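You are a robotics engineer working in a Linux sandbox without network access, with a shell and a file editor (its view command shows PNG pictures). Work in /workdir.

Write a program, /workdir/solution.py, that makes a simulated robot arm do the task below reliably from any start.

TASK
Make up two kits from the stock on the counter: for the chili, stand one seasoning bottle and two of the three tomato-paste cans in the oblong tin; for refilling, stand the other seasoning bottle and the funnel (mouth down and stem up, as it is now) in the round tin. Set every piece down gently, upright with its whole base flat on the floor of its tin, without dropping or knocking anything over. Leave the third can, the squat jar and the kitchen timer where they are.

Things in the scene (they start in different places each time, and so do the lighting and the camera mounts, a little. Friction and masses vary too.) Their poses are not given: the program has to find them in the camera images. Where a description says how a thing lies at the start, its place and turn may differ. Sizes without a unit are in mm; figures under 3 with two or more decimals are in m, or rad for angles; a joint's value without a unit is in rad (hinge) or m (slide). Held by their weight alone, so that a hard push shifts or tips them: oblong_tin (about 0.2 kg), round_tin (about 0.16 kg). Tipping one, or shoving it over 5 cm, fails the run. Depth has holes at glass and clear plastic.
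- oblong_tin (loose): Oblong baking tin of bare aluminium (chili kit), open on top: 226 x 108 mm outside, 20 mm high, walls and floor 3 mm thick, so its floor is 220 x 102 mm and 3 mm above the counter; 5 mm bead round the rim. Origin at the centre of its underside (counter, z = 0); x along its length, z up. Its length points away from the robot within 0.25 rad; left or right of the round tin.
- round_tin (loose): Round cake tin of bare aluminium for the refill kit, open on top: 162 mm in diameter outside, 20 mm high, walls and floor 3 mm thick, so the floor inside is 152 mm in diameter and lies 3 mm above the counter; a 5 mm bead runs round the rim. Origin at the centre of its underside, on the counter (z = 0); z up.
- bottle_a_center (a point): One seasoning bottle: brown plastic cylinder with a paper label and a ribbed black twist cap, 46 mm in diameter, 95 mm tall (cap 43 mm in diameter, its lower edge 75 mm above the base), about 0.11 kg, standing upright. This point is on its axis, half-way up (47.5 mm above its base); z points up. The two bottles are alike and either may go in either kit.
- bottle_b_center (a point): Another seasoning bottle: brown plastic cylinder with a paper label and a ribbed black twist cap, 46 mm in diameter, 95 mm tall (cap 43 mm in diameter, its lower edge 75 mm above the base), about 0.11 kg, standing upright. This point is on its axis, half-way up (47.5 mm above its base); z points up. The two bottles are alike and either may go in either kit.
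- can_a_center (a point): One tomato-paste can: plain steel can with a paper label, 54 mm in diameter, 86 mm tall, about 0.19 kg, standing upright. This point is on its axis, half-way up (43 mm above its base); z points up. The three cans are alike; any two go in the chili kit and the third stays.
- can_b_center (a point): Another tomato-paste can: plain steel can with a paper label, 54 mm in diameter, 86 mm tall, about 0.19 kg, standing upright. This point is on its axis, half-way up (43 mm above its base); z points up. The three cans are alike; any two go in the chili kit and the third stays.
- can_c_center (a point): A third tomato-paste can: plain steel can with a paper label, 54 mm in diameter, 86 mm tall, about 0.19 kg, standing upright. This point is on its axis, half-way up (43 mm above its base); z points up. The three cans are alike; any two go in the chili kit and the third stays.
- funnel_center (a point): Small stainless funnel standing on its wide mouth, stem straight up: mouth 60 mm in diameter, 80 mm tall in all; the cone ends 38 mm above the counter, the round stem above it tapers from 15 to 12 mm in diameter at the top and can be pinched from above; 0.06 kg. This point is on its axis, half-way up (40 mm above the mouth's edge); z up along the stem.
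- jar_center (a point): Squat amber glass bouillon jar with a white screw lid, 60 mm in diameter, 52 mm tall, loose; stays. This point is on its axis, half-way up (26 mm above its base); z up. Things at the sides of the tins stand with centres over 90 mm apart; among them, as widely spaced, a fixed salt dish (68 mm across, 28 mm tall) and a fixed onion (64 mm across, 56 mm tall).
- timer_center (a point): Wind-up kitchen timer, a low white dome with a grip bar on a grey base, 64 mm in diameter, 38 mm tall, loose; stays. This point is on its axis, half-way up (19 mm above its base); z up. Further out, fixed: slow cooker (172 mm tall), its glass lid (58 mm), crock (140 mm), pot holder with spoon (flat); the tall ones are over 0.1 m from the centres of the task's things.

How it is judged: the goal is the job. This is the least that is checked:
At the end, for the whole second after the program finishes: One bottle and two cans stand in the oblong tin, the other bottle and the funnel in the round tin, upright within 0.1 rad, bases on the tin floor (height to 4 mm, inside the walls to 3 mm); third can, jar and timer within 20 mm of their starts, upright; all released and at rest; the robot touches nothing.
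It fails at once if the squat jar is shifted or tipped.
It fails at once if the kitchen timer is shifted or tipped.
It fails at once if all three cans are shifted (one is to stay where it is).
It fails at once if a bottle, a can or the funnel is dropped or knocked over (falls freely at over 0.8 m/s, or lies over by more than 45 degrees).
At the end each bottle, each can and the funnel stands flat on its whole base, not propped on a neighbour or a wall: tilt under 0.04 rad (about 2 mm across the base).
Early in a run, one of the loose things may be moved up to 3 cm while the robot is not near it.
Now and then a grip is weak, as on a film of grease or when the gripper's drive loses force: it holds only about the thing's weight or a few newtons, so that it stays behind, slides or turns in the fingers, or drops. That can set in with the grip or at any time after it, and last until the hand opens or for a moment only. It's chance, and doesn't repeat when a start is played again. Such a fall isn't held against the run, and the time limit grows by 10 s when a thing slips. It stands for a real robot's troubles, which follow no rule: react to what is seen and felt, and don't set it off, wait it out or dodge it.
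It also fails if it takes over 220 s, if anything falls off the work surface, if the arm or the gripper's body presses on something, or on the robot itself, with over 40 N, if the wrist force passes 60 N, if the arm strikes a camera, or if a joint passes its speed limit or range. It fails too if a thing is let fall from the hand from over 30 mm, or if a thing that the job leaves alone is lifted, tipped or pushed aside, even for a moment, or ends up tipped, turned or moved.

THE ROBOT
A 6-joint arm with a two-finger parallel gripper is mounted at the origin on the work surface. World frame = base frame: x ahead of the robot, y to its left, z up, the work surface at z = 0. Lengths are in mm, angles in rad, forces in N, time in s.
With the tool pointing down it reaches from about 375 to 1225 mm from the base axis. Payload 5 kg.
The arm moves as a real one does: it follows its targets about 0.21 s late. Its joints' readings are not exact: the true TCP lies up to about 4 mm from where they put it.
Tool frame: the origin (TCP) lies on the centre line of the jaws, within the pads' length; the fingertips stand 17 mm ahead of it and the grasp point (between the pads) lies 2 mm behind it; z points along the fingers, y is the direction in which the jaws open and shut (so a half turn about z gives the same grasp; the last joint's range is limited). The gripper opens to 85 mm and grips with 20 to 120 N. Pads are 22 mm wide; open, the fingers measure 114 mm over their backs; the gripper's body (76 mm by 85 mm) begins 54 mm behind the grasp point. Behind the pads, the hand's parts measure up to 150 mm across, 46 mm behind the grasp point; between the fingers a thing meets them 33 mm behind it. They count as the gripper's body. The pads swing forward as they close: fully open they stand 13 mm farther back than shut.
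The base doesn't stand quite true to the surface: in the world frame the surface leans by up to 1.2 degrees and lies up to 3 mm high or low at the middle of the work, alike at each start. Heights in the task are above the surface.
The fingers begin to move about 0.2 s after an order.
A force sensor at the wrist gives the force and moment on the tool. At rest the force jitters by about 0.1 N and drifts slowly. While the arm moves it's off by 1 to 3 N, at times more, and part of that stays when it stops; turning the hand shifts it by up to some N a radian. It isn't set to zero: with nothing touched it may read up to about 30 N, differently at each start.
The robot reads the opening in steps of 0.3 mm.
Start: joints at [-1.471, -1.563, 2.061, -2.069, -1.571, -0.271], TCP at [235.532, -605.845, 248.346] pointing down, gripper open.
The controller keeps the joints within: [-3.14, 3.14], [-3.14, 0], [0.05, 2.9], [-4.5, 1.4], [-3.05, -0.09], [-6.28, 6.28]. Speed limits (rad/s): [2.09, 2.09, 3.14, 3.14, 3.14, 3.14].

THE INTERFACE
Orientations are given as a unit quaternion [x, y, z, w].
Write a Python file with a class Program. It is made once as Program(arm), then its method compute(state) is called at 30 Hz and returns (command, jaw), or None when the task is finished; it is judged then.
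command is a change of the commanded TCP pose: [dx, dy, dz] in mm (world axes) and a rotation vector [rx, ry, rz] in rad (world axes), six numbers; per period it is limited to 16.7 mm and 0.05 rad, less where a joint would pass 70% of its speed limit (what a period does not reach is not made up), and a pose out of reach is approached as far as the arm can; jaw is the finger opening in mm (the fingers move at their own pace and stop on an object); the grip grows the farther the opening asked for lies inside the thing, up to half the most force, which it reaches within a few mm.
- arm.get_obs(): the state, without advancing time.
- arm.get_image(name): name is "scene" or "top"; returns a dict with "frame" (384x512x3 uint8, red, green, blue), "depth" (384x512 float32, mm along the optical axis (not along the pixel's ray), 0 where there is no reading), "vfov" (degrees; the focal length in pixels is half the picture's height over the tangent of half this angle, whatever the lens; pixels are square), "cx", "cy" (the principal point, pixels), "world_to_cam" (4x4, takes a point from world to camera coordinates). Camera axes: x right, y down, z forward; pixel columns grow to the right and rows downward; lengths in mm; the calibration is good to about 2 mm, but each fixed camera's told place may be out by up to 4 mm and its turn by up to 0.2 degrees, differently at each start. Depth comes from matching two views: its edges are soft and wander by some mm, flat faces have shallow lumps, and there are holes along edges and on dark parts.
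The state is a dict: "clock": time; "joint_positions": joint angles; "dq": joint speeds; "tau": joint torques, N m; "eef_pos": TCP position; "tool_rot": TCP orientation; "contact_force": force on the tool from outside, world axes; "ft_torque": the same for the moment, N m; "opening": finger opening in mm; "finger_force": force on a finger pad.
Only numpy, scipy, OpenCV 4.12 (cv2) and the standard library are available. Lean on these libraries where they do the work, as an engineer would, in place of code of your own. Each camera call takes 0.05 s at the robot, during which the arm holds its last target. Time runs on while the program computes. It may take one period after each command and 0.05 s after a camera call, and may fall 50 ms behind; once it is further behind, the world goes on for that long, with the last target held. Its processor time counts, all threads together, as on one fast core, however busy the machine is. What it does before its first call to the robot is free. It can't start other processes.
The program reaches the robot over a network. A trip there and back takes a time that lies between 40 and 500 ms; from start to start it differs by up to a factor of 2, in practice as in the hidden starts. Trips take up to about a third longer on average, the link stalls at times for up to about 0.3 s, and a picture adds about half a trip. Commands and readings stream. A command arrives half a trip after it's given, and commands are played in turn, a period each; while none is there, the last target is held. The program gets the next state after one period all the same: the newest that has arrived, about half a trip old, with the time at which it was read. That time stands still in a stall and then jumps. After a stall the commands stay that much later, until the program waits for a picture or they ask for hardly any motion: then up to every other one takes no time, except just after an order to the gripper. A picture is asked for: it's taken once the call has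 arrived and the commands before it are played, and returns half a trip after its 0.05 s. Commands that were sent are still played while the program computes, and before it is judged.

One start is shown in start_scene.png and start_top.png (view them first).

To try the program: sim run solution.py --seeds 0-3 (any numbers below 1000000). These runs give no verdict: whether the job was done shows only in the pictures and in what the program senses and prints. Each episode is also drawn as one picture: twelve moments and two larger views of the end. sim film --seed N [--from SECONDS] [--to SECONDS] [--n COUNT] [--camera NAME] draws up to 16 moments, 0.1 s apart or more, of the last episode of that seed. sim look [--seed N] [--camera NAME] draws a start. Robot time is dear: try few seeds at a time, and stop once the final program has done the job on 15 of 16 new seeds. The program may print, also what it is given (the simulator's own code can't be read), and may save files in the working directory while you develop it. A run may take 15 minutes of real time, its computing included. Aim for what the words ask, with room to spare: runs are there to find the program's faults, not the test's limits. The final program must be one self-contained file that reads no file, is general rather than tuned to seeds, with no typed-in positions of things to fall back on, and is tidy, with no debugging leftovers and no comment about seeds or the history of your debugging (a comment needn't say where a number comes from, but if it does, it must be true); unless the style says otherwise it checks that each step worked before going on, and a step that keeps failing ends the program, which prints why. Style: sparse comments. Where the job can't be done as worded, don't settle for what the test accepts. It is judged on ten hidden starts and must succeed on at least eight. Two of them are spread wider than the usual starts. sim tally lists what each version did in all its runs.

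View /workdir/start_scene.png

View /workdir/start_top.png

```bash
cd /workdir; ls -la; sim --help; sim run --help; sim film --help; sim look --help; nproc; python3 -c "import numpy,scipy,cv2;print(numpy.__version__,scipy.__version__,cv2.__version__)"; python3 -c "import matplotlib"
```

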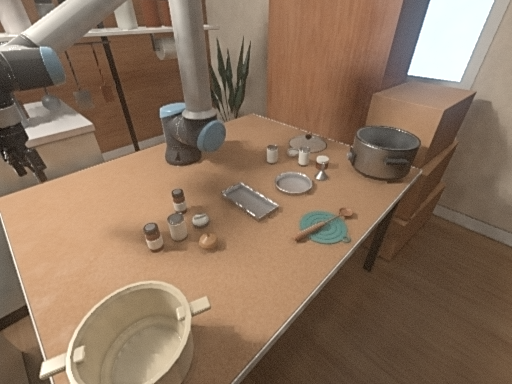

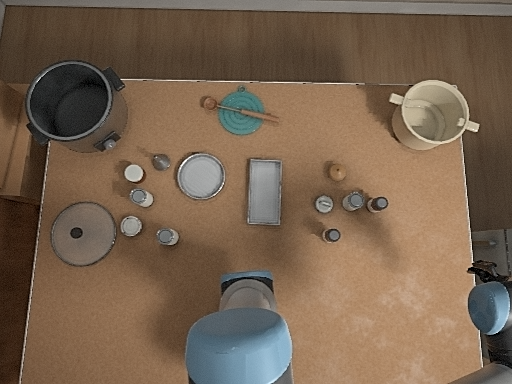

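```text
total 588
drwxr-xr-x  3 agent agent   4096 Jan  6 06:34 .
drwxr-xr-x 23 root  root    4096 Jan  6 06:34 ..
drwxr-xr-x  2 agent agent   4096 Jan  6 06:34 pics
-rw-r--r--  1 agent agent 292886 Jan  1  1970 start_scene.png
-rw-r--r--  1 agent agent 293955 Jan  1  1970 start_top.png
usage: sim [-h] {run,look,film,tally} ...

positional arguments:
  {run,look,film,tally}

options:
  -h, --help            show this help message and exit
usage: sim run [-h] [--seeds SEEDS] [--film] program

positional arguments:
  program

options:
  -h, --help     show this help message and exit
  --seeds SEEDS
  --film
usage: sim film [-h] [--seed SEED] [--from START] [--to STOP] [--n N]
                [--camera CAMERA]

options:
  -h, --help       show this help message and exit
  --seed SEED
  --from START
  --to STOP
  --n N
  --camera CAMERA
usage: sim look [-h] [--seed SEED] [--camera CAMERA]

options:
  -h, --help       show this help message and exit
  --seed SEED
  --camera CAMERA
4
2.3.5 1.16.1 4.12.0
Traceback (most recent call last):
  File "<string>", line 1, in <module>
    import matplotlib
ModuleNotFoundError: No module named 'matplotlib'
```

```bash
cd /workdir; mkdir -p data; cat > grab.py <<'E'
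import numpy as np, pickle, time, os
class Program:
    def __init__(s, arm): s.arm=arm
    def compute(s, st):
        d={'state':st,'top':[],'scene':[]}
        for i in range(4):
            for n in ('top','scene'):
                d[n].append(s.arm.get_image(n))
        print(st); print(s.arm.get_obs()['clock'])
        k=len(os.listdir('/workdir/data'))
        pickle.dump(d,open('/workdir/data/g%02d_%d.pkl'%(k,os.getpid()),'wb'))
        return None
E
time sim run grab.py --seeds 0-5; ls data pics
```

```text
seed 0: ran (3.59 s)
  peaks (forces smoothed over 0.04 s; joint_speed as a share of its limit): {'wrist_N': 0.03, 'joint_speed': 0.0}
  printed:
    {'clock': 0.0, 'joint_positions': array([-1.47102554, -1.56331397,  2.06124856, -2.06879041, -1.57080034,
           -0.27106615]), 'dq': array([ 3.69245190e-04, -2.68390294e-04, -1.12244002e-03, -2.57378608e-04,
           -1.20931327e-03,  9.05162353e-05]), 'tau': array([-5.36471466e-01, -4.18004776e+01, -4.15015411e+01, -4.12513698e+00,
           -2.15055136e-02,  1.77356577e-03]), 'eef_pos': array([ 235.51313999, -605.82123074,  248.32355583]), 'tool_rot': array([ 8.25347081e-01, -5.64625713e-01,  1.76192831e-05,  2.40479825e-05]), 'contact_force': array([ 2.84698275,  5.27759842, -8.82758236]), 'ft_torque': array([ 0.17096254, -0.01360178,  0.04749088]), 'finger_force': 0.0, 'opening': 85.50399999999999}
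    2.1833
seed 1: ran (4.03 s)
  peaks (forces smoothed over 0.04 s; joint_speed as a share of its limit): {'wrist_N': 0.03, 'joint_speed': 0.0}
  printed:
    {'clock': 0.0, 'joint_positions': array([-1.47099475, -1.56328575,  2.06120562, -2.06882105, -1.57079165,
           -0.27098471]), 'dq': array([-1.46759602e-04,  9.53570970e-05, -1.01238509e-03,  2.21215014e-05,
            2.26567000e-04,  7.41595784e-04]), 'tau': array([-5.35506963e-01, -4.18063100e+01, -4.14993397e+01, -4.12447646e+00,
           -1.65906180e-02,  4.13633579e-03]), 'eef_pos': array([ 235.53751216, -605.8472693 ,  248.33625679]), 'tool_rot': array([ 8.25332781e-01, -5.64646614e-01,  3.55577717e-05,  3.85989821e-05]), 'contact_force': array([ 0.7322409 , -5.16982356, -2.2800493 ]), 'ft_torque': array([0.01570954, 0.00255806, 0.00644199]), 'finger_force': 0.0, 'opening': 85.50399999999999}
    2.65
seed 2: ran (3.66 s)
  peaks (forces smoothed over 0.04 s; joint_speed as a share of its limit): {'wrist_N': 0.03, 'joint_speed': 0.0}
  printed:
    {'clock': 0.0, 'joint_positions': array([-1.47095331, -1.5632847 ,  2.06122542, -2.06879328, -1.57082514,
           -0.27096001]), 'dq': array([-2.39811548e-04, -3.70523454e-04,  9.93202283e-05,  3.22402456e-04,
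           -1.34994089e-04, -4.58157670e-04]), 'tau': array([-5.36455488e-01, -4.18102306e+01, -4.15017149e+01, -4.12522565e+00,
           -2.11019348e-02, -3.20936594e-03]), 'eef_pos': array([ 235.55169636, -605.82019444,  248.31995213]), 'tool_rot': array([ 8.25337507e-01, -5.64639706e-01,  7.08485770e-06,  3.07851166e-05]), 'contact_force': array([-0.21459867, -1.85612417, -7.61246046]), 'ft_torque': array([ 0.04722297, -0.11304414,  0.02689578]), 'finger_force': 0.0, 'opening': 85.50399999999999}
    2.275
seed 3: ran (3.97 s)
  peaks (forces smoothed over 0.04 s; joint_speed as a share of its limit): {'wrist_N': 0.03, 'joint_speed': 0.0}
  printed:
    {'clock': 0.0, 'joint_positions': array([-1.47098317, -1.56329024,  2.06119467, -2.06879678, -1.57075021,
           -0.27100094]), 'dq': array([-0.0003627 ,  0.00033664, -0.00029353,  0.00047094, -0.00073454,
           -0.00028293]), 'tau': array([-5.40178079e-01, -4.18168175e+01, -4.15027169e+01, -4.12023575e+00,
           -1.90031046e-02, -6.43352534e-04]), 'eef_pos': array([ 235.55568767, -605.84246566,  248.34296025]), 'tool_rot': array([ 8.25340631e-01, -5.64635139e-01,  4.85603268e-05,  2.18724885e-05]), 'contact_force': array([2.53317445, 0.08640571, 0.4252308 ]), 'ft_torque': array([-0.00595731, -0.03244584,  0.02341576]), 'finger_force': 0.0, 'opening': 85.50399999999999}
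    2.5667
seed 4: ran (4.25 s)
  peaks (forces smoothed over 0.04 s; joint_speed as a share of its limit): {'wrist_N': 0.03, 'joint_speed': 0.0}
  printed:
    {'clock': 0.0, 'joint_positions': array([-1.47098749, -1.56328445,  2.06121673, -2.06877209, -1.57078522,
           -0.27100303]), 'dq': array([-8.54437957e-05,  1.40515722e-04, -5.87432886e-04, -2.79896405e-04,
           -9.31532013e-04,  2.68013249e-04]), 'tau': array([-5.37231154e-01, -4.18136815e+01, -4.15027368e+01, -4.12346185e+00,
           -2.50795842e-02, -2.43941528e-03]), 'eef_pos': array([ 235.54172557, -605.8261432 ,  248.32266236]), 'tool_rot': array([ 8.25340003e-01, -5.64636059e-01,  1.82510356e-05,  1.30578200e-05]), 'contact_force': array([-6.41404258, -0.62432512, -1.8896447 ]), 'ft_torque': array([-0.0302538 ,  0.1751626 ,  0.05221194]), 'finger_force': 0.0, 'opening': 85.50399999999999}
    2.825
seed 5: ran (3.52 s)
  peaks (forces smoothed over 0.04 s; joint_speed as a share of its limit): {'wrist_N': 0.03, 'joint_speed': 0.0}
  printed:
    {'clock': 0.0, 'joint_positions': array([-1.47098085, -1.5633171 ,  2.06120872, -2.06884373, -1.57077938,
           -0.27104172]), 'dq': array([ 1.98869447e-04,  7.51326752e-04, -7.38976168e-04, -6.12819144e-04,
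           -3.57155934e-04,  7.87839899e-05]), 'tau': array([-5.36791210e-01, -4.18218332e+01, -4.15071917e+01, -4.12141186e+00,
           -2.62733288e-02,  2.06516539e-03]), 'eef_pos': array([ 235.54950393, -605.84603464,  248.35668536]), 'tool_rot': array([ 8.25352798e-01, -5.64617350e-01,  5.66499066e-05,  5.41262700e-05]), 'contact_force': array([ 1.12685877, -6.17810165, -1.2372339 ]), 'ft_torque': array([-0.42681598, -0.04361895, -0.17595695]), 'finger_force': 0.0, 'opening': 85.50399999999999}
    2.15
6 run
data:
g00_871.pkl
g01_874.pkl
g02_872.pkl
g03_873.pkl
g04_2362.pkl
g05_2359.pkl

pics:

real	0m20.199s
user	0m0.044s
sys	0m0.008s
```

```bash
cd /workdir; cat > v.py <<'E'
import pickle,glob,numpy as np,cv2
np.set_printoptions(precision=3,suppress=True)
fs=sorted(glob.glob('data/g*.pkl'))
T=[];S=[]
for f in fs:
    d=pickle.load(open(f,'rb'))
    for n in('top','scene'):
        im=d[n][0]; M=np.linalg.inv(im['world_to_cam'])
        print(f,n,im['vfov'],im['cx'],im['cy'],M[:3,3],M[:3,2],list(im.keys()))
    T.append(d['top'][0]['frame']);S.append(d['scene'][0]['frame'])
g=lambda L:np.vstack([np.hstack(L[:3]),np.hstack(L[3:6])])[...,::-1]
cv2.imwrite('t.png',g(T));cv2.imwrite('s.png',g(S))
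E
python3 v.py
```

View /workdir/t.png

View /workdir/s.png

```text
data/g00_871.pkl top 57.87991183585341 258.22600219242156 188.41751000984303 [ 316.252  -10.818 1177.388] [ 0.177  0.037 -0.984] ['frame', 'depth', 'vfov', 'cx', 'cy', 'world_to_cam']
data/g00_871.pkl scene 73.36355151932804 258.4166000860438 188.30314401562308 [1104.572 -608.547  633.554] [-0.563  0.617 -0.549] ['frame', 'depth', 'vfov', 'cx', 'cy', 'world_to_cam']
data/g01_874.pkl top 57.87991183585341 258.22600219242156 188.41751000984303 [ 345.152  -14.694 1210.9  ] [ 0.137  0.014 -0.99 ] ['frame', 'depth', 'vfov', 'cx', 'cy', 'world_to_cam']
data/g01_874.pkl scene 73.36355151932804 258.4166000860438 188.30314401562308 [1120.924 -609.213  634.202] [-0.581  0.6   -0.55 ] ['frame', 'depth', 'vfov', 'cx', 'cy', 'world_to_cam']
data/g02_872.pkl top 57.87991183585341 258.22600219242156 188.41751000984303 [ 318.228   -3.161 1194.97 ] [ 0.178  0.008 -0.984] ['frame', 'depth', 'vfov', 'cx', 'cy', 'world_to_cam']
data/g02_872.pkl scene 73.36355151932804 258.4166000860438 188.30314401562308 [1131.385 -633.199  637.062] [-0.579  0.6   -0.553] ['frame', 'depth', 'vfov', 'cx', 'cy', 'world_to_cam']
data/g03_873.pkl top 57.87991183585341 258.22600219242156 188.41751000984303 [ 320.178   16.876 1178.6  ] [ 0.183 -0.018 -0.983] ['frame', 'depth', 'vfov', 'cx', 'cy', 'world_to_cam']
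data/g03_873.pkl scene 73.36355151932804 258.4166000860438 188.30314401562308 [1114.654 -613.051  639.438] [-0.558  0.595 -0.579] ['frame', 'depth', 'vfov', 'cx', 'cy', 'world_to_cam']
data/g04_2362.pkl top 57.87991183585341 258.22600219242156 188.41751000984303 [ 322.754   -3.642 1210.231] [ 0.168  0.    -0.986] ['frame', 'depth', 'vfov', 'cx', 'cy', 'world_to_cam']
data/g04_2362.pkl scene 73.36355151932804 258.4166000860438 188.30314401562308 [1142.622 -613.257  634.692] [-0.588  0.598 -0.545] ['frame', 'depth', 'vfov', 'cx', 'cy', 'world_to_cam']
data/g05_2359.pkl top 57.87991183585341 258.22600219242156 188.41751000984303 [ 336.283  -12.182 1203.17 ] [ 0.178  0.007 -0.984] ['frame', 'depth', 'vfov', 'cx', 'cy', 'world_to_cam']
data/g05_2359.pkl scene 73.36355151932804 258.4166000860438 188.30314401562308 [1144.69  -617.906  626.885] [-0.613  0.592 -0.524] ['frame', 'depth', 'vfov', 'cx', 'cy', 'world_to_cam']
```

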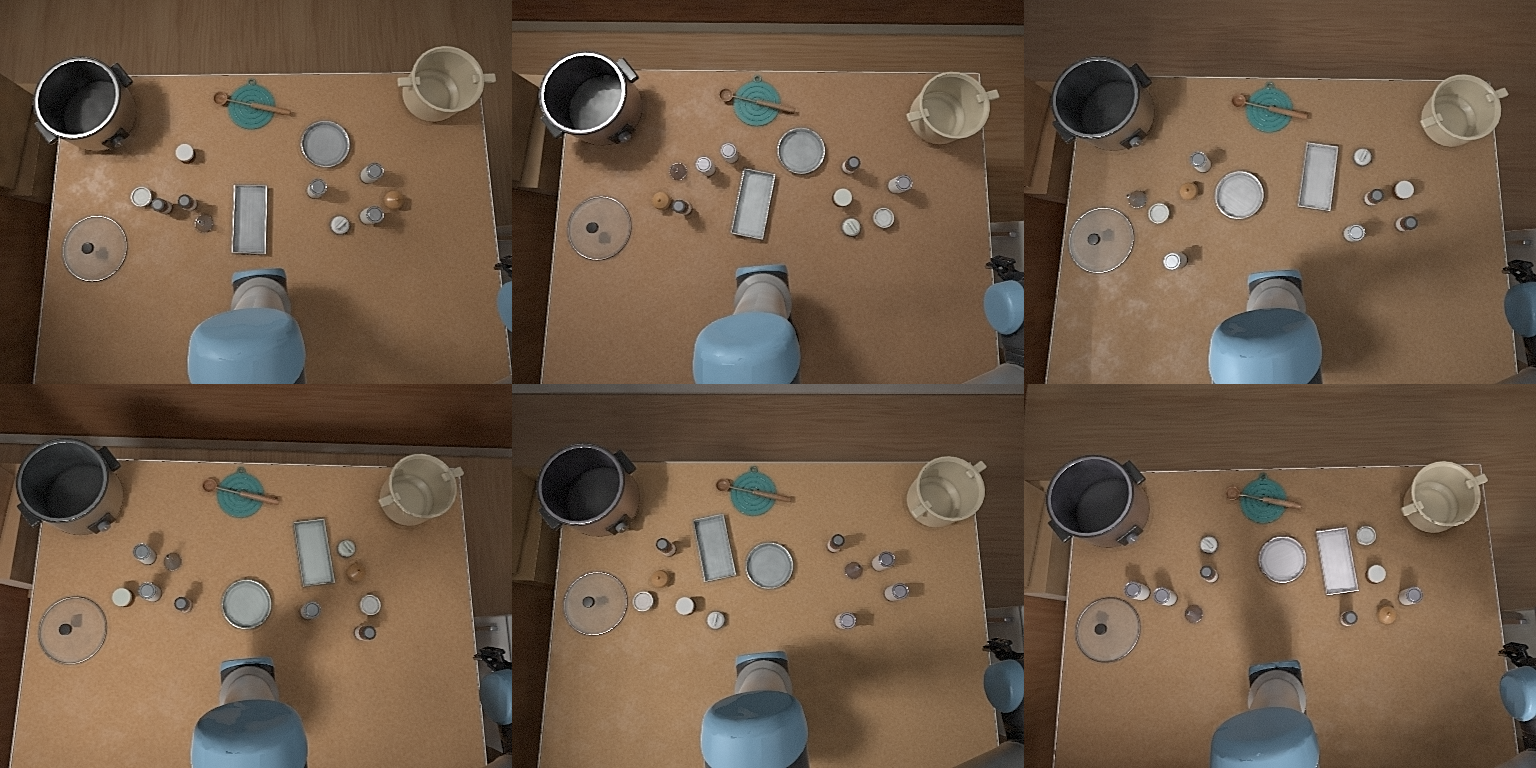

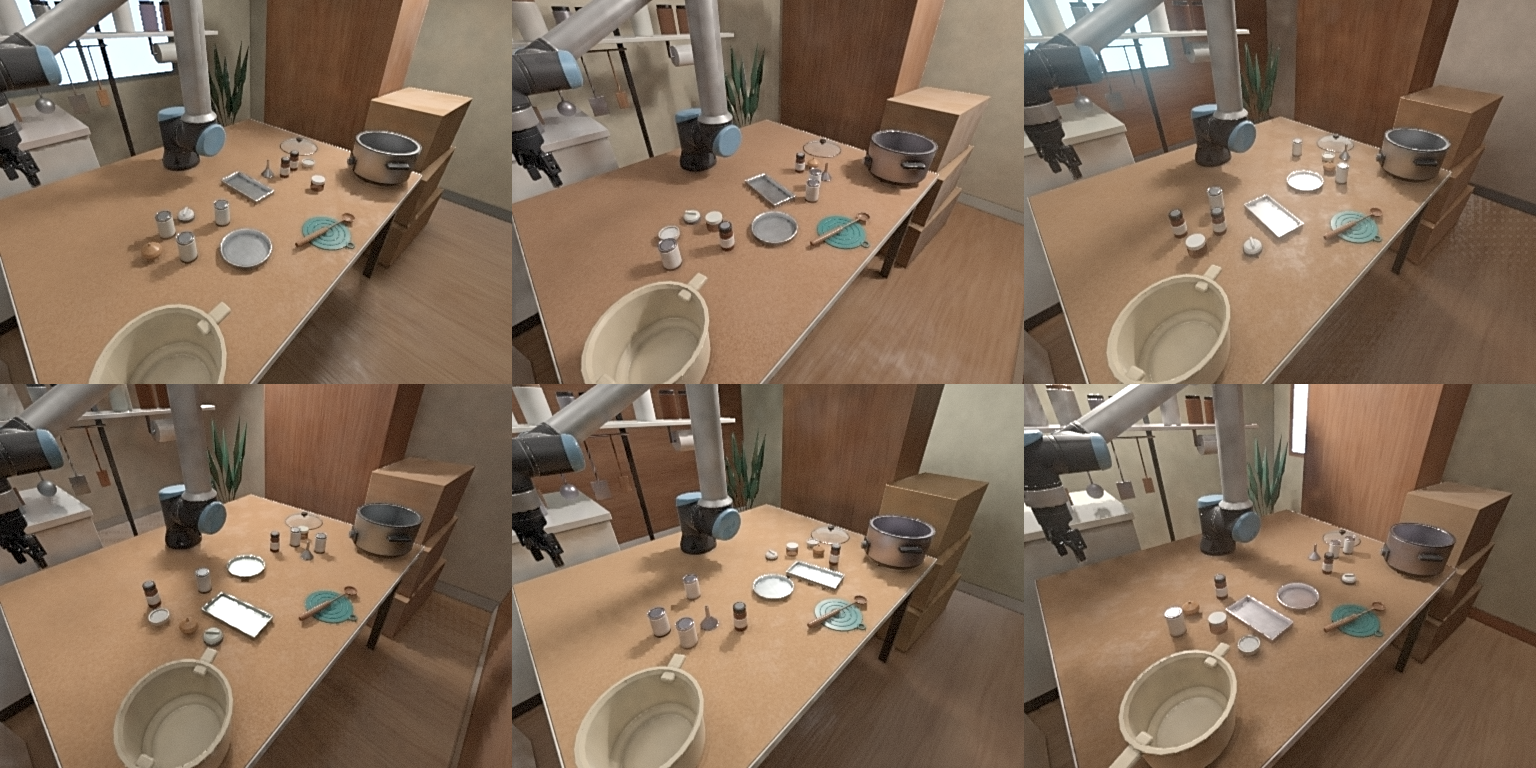

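```bash
cd /workdir; cat > v2.py <<'E'
import pickle,glob,numpy as np,cv2,sys
np.set_printoptions(precision=3,suppress=True,linewidth=200)
fs=sorted(glob.glob('data/g*.pkl'))
def cloud(im,D):
    f=192/np.tan(np.radians(im['vfov'])/2);v,u=np.mgrid[:384,:512]
    P=np.stack([(u-im['cx'])/f*D,(v-im['cy'])/f*D,D],-1)
    M=np.linalg.inv(im['world_to_cam']);return P@M[:3,:3].T+M[:3,3]
out=[]
for f in fs:
  d=pickle.load(open(f,'rb'))
  for n in('top','scene'):
    Ds=np.array([i['depth'] for i in d[n]]);ok=Ds>0
    D=Ds.sum(0)/np.maximum(ok.sum(0),1)
    P=cloud(d[n][0],D);m=(D>0)&(P[...,0]>250)&(P[...,0]<850)&(abs(P[...,1])<550)
    Q=P[m];w=abs(Q[:,2])<20
    for t in(10,5,3,3):
        c=np.linalg.lstsq(np.c_[Q[w,:2]-[550,0],np.ones(w.sum())],Q[w,2],rcond=None)[0]
        r=Q[:,2]-(Q[:,:2]-[550,0])@c[:2]-c[2];w=abs(r)<t
    print(f,n,c*[57.3,57.3,1],r[w].std(),'temporal',np.median(Ds.std(0)[m&ok.all(0)]))
    H=P[...,2]-(P[...,:2]-[550,0])@c[:2]-c[2]
    if f==fs[int(sys.argv[1])]:
        sl=np.s_[110:280,100:440] if n=='top' else np.s_[130:300,90:430]
        h=cv2.applyColorMap(np.uint8(np.clip((H+10)/115,0,1)*255),cv2.COLORMAP_TURBO);h[D==0]=0
        h2=cv2.applyColorMap(np.uint8(np.clip((H+8)/16,0,1)*255),cv2.COLORMAP_TURBO);h2[Ds[0]==0]=0
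        rgb=np.uint8(np.mean([i['frame'] for i in d[n]],0))[...,::-1]
        cv2.imwrite(n+'_d.png',cv2.resize(np.vstack([rgb[sl],h[sl],h2[sl]]),None,fx=4,fy=4,interpolation=cv2.INTER_NEAREST))
E
python3 v2.py 1
```

View /workdir/top_d.png

View /workdir/scene_d.png

```text
data/g00_871.pkl top [ 0.453  0.47  -2.67 ] 1.509376266254623 temporal 2.041591
data/g00_871.pkl scene [0.313 0.56  1.972] 1.3673554376859876 temporal 1.5339594
data/g01_874.pkl top [0.395 0.231 7.553] 1.5014628163921875 temporal 2.0874646
data/g01_874.pkl scene [ 0.45   0.348 -0.141] 1.370058089122995 temporal 1.5957878
data/g02_872.pkl top [0.344 0.365 1.624] 1.4859530732472668 temporal 2.0714736
data/g02_872.pkl scene [0.363 0.578 2.874] 1.3679223486902006 temporal 1.7047136
data/g03_873.pkl top [0.44  0.576 0.411] 1.5138220501702695 temporal 2.0399199
data/g03_873.pkl scene [ 0.55   0.465 -4.716] 1.3842906723042907 temporal 1.5962454
data/g04_2362.pkl top [ 0.437  0.445 -0.764] 1.4821234943844233 temporal 2.1204152
data/g04_2362.pkl scene [ 0.319  0.346 -1.185] 1.3557377937301685 temporal 1.6838721
data/g05_2359.pkl top [0.418 0.432 1.464] 1.5177013822670937 temporal 2.0942965
data/g05_2359.pkl scene [0.2  0.32 4.87] 1.3862441672719494 temporal 1.6955197
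```

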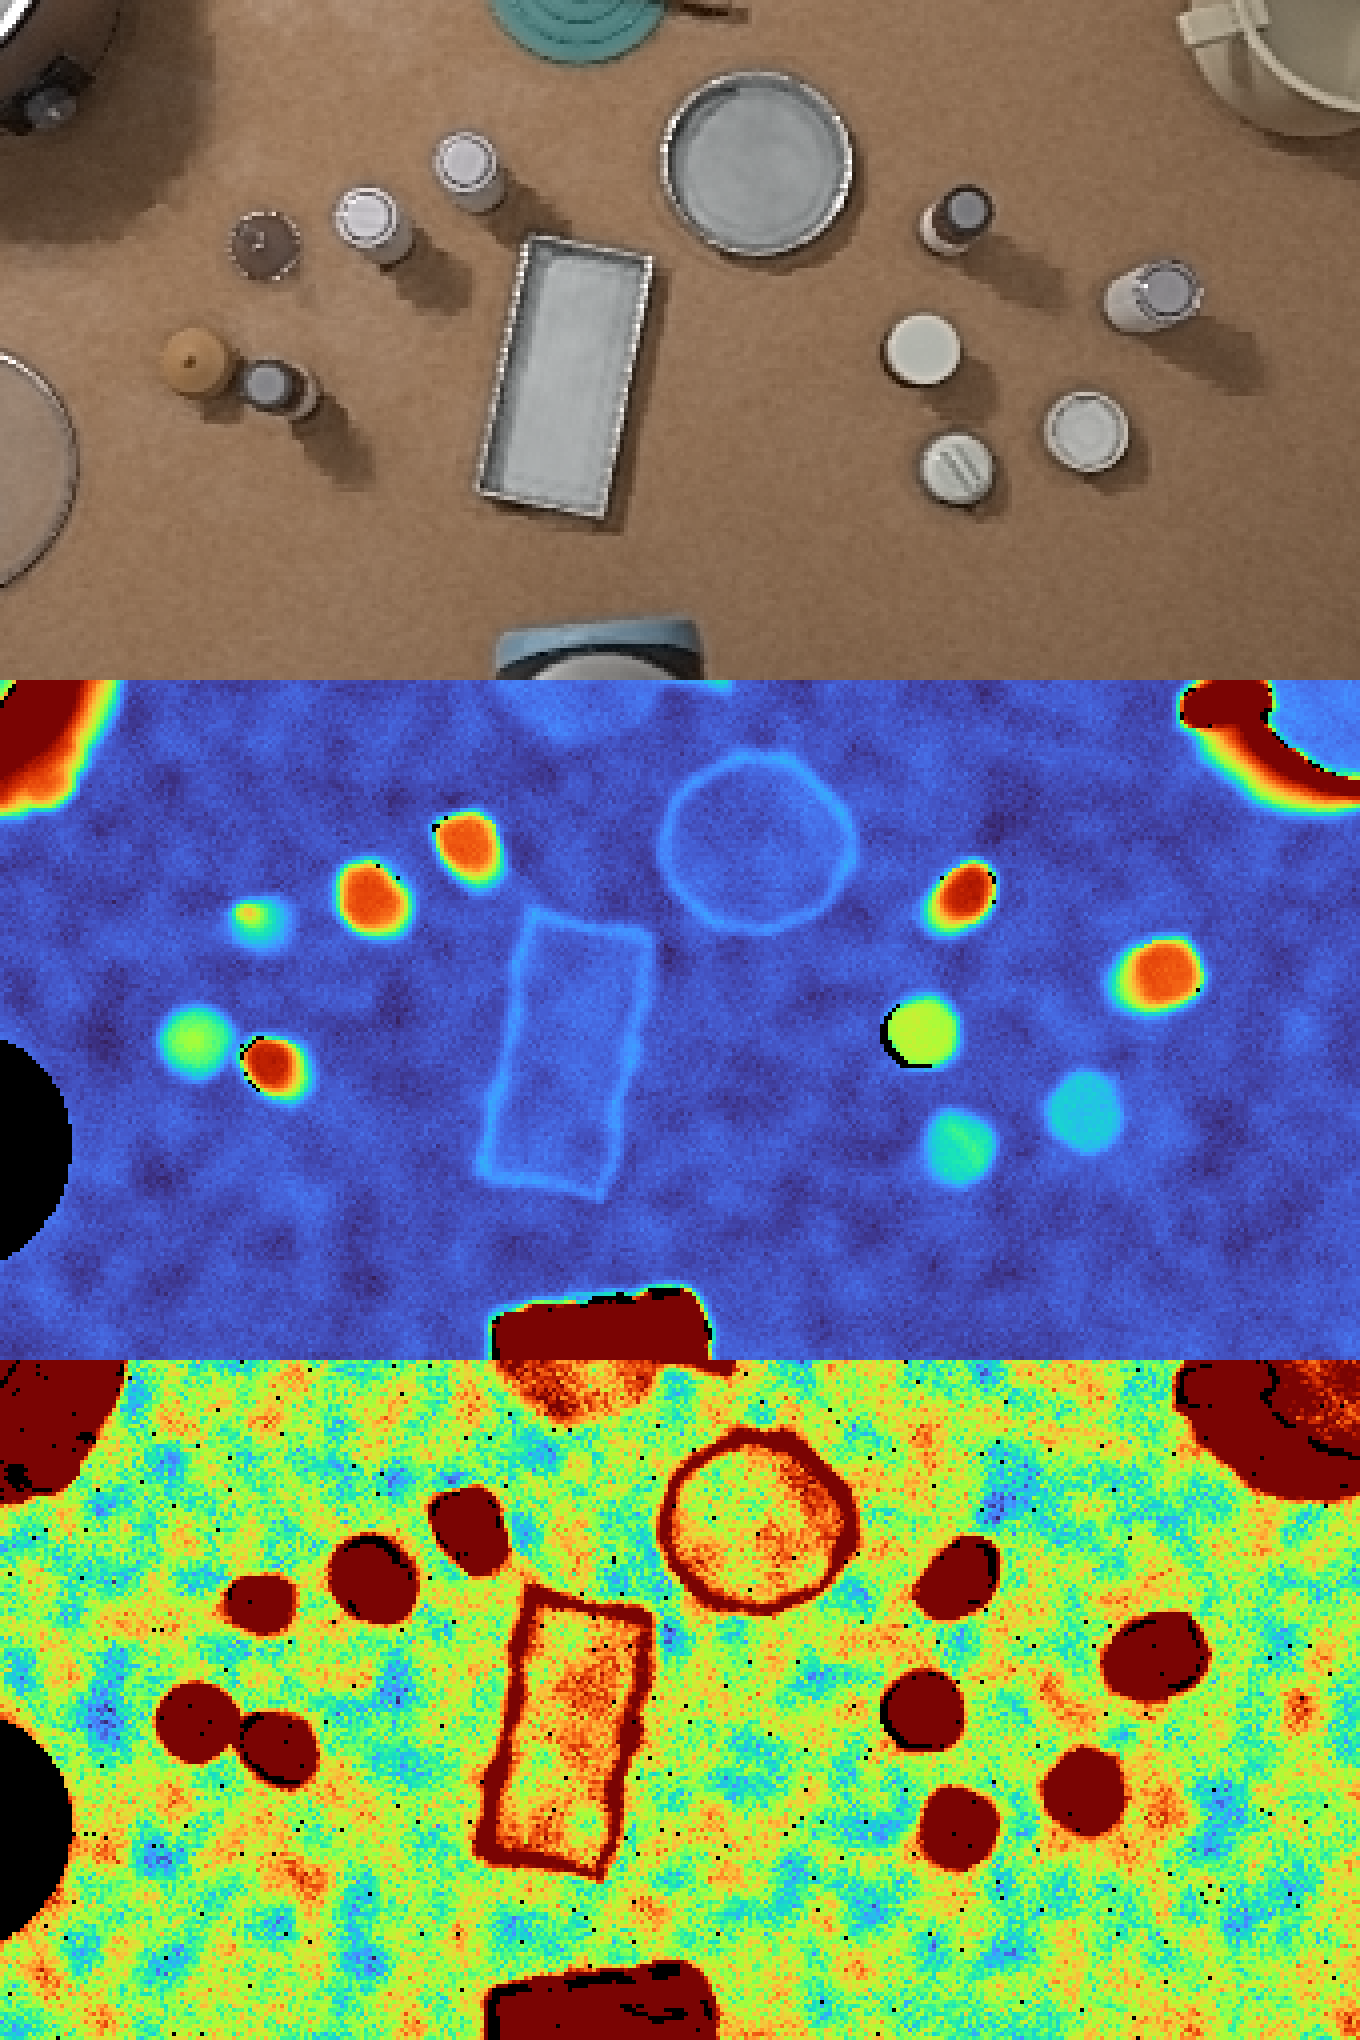

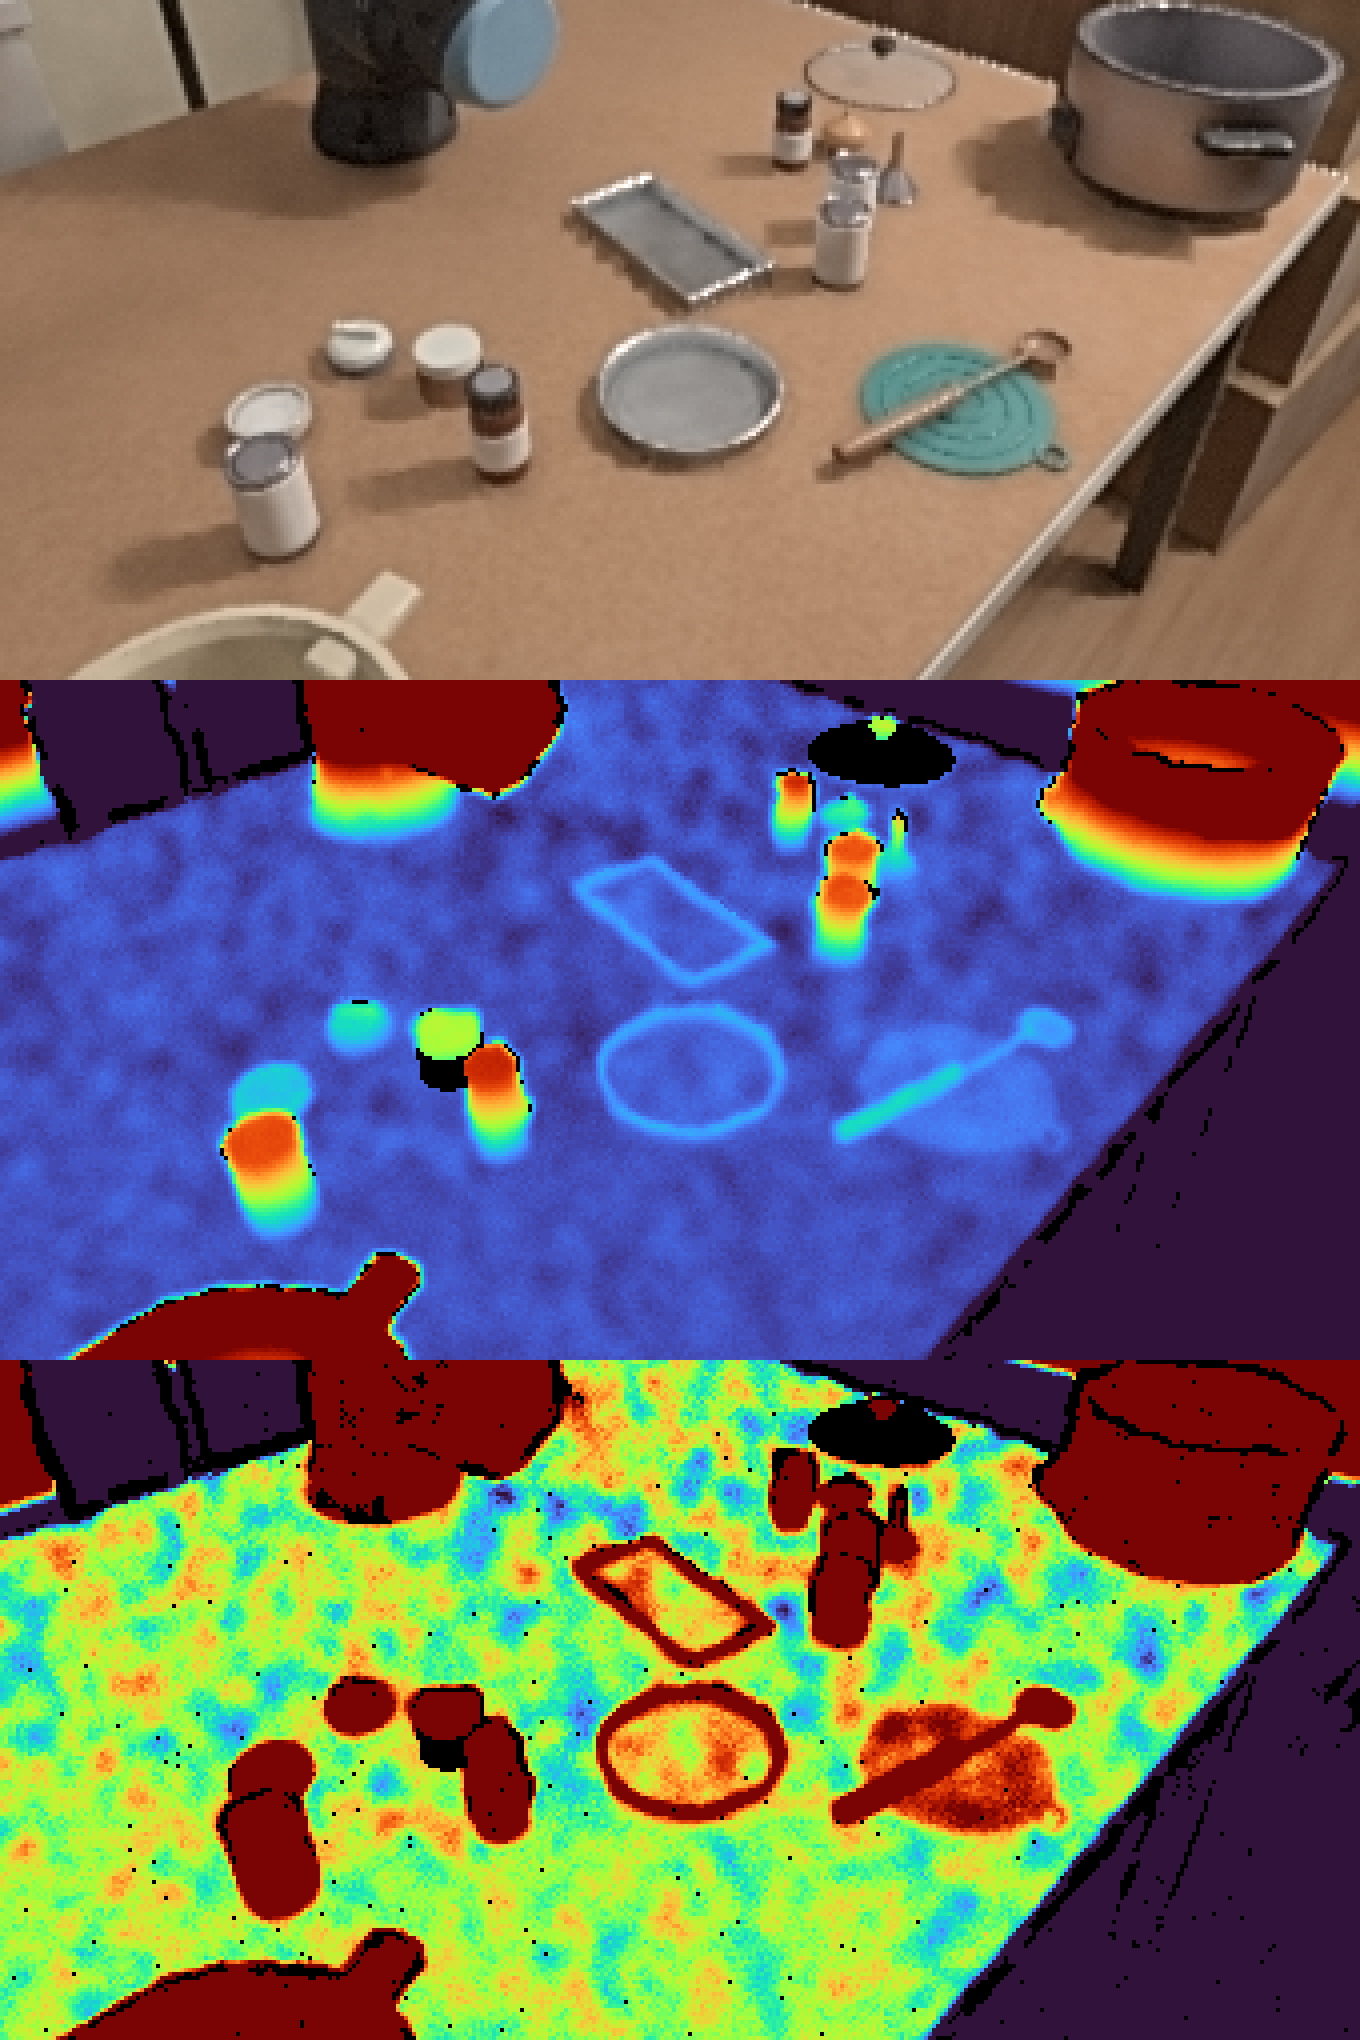

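```bash
cd /workdir; cat > v3.py <<'E'
import pickle,glob,numpy as np,cv2,sys
np.set_printoptions(precision=3,suppress=True,linewidth=200)
q=[-1.471, -1.5633, 2.0612, -2.0688, -1.5708, -0.271]
T=np.diag([-1.,-1,1,1])
for s in (1,-1):
  T=np.diag([s,s,1,1.])
  for th,d,a,al in zip(q,[180.7,0,0,174.15,119.85,116.55],[0,-612.7,-571.55,0,0,0],[np.pi/2,0,0,np.pi/2,-np.pi/2,0]):
    c,s_=np.cos(th),np.sin(th);ca,sa=np.cos(al),np.sin(al)
    T=T@np.array([[c,-s_*ca,s_*sa,a*c],[s_,c*ca,-c*sa,a*s_],[0,sa,ca,d],[0,0,0,1]]);print(T[:3,3])
  print(T)
fs=sorted(glob.glob('data/g*.pkl'))
R=[];Hs=[]
for f in fs:
  d=pickle.load(open(f,'rb'))
  R.append(cv2.resize(np.uint8(np.mean([i['frame'] for i in d['top']],0))[120:275,90:420,::-1],None,fx=3,fy=3,interpolation=cv2.INTER_CUBIC))
  im=d['top'][0];Ds=np.array([i['depth'] for i in d['top']]);ok=Ds>0;D=Ds.sum(0)/np.maximum(ok.sum(0),1)
  fo=192/np.tan(np.radians(im['vfov'])/2);v,u=np.mgrid[:384,:512]
  P=np.stack([(u-im['cx'])/fo*D,(v-im['cy'])/fo*D,D],-1);M=np.linalg.inv(im['world_to_cam']);P=P@M[:3,:3].T+M[:3,3]
  H=P[...,2]-(P[...,0]-550)*.0073-P[...,1]*.0075;H-=np.median(H[150:280,100:420])
  Hs.append(cv2.applyColorMap(np.uint8(np.clip((H+8)/16,0,1)*255),cv2.COLORMAP_TURBO))
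cv2.imwrite('t.png',np.vstack([np.hstack(R[i:i+2]) for i in(0,2,4)]))
cv2.imwrite('s.png',np.vstack([np.hstack(Hs[:3]),np.hstack(Hs[3:])]))
E
python3 v3.py
```

View /workdir/t.png

View /workdir/s.png

```text
[  0.    0.  180.7]
[ -0.458   4.57  793.383]
[-50.488 504.228 520.421]
[-223.771  486.878  520.421]
[-235.712  606.131  520.433]
[-235.713  606.143  403.883]
[[   0.932    0.362   -0.    -235.713]
 [   0.362   -0.932    0.     606.143]
 [   0.      -0.      -1.     403.883]
 [   0.       0.       0.       1.   ]]
[  0.    0.  180.7]
[  0.458  -4.57  793.383]
[  50.488 -504.228  520.421]
[ 223.771 -486.878  520.421]
[ 235.712 -606.131  520.433]
[ 235.713 -606.143  403.883]
[[  -0.932   -0.362    0.     235.713]
 [  -0.362    0.932   -0.    -606.143]
 [   0.      -0.      -1.     403.883]
 [   0.       0.       0.       1.   ]]
```

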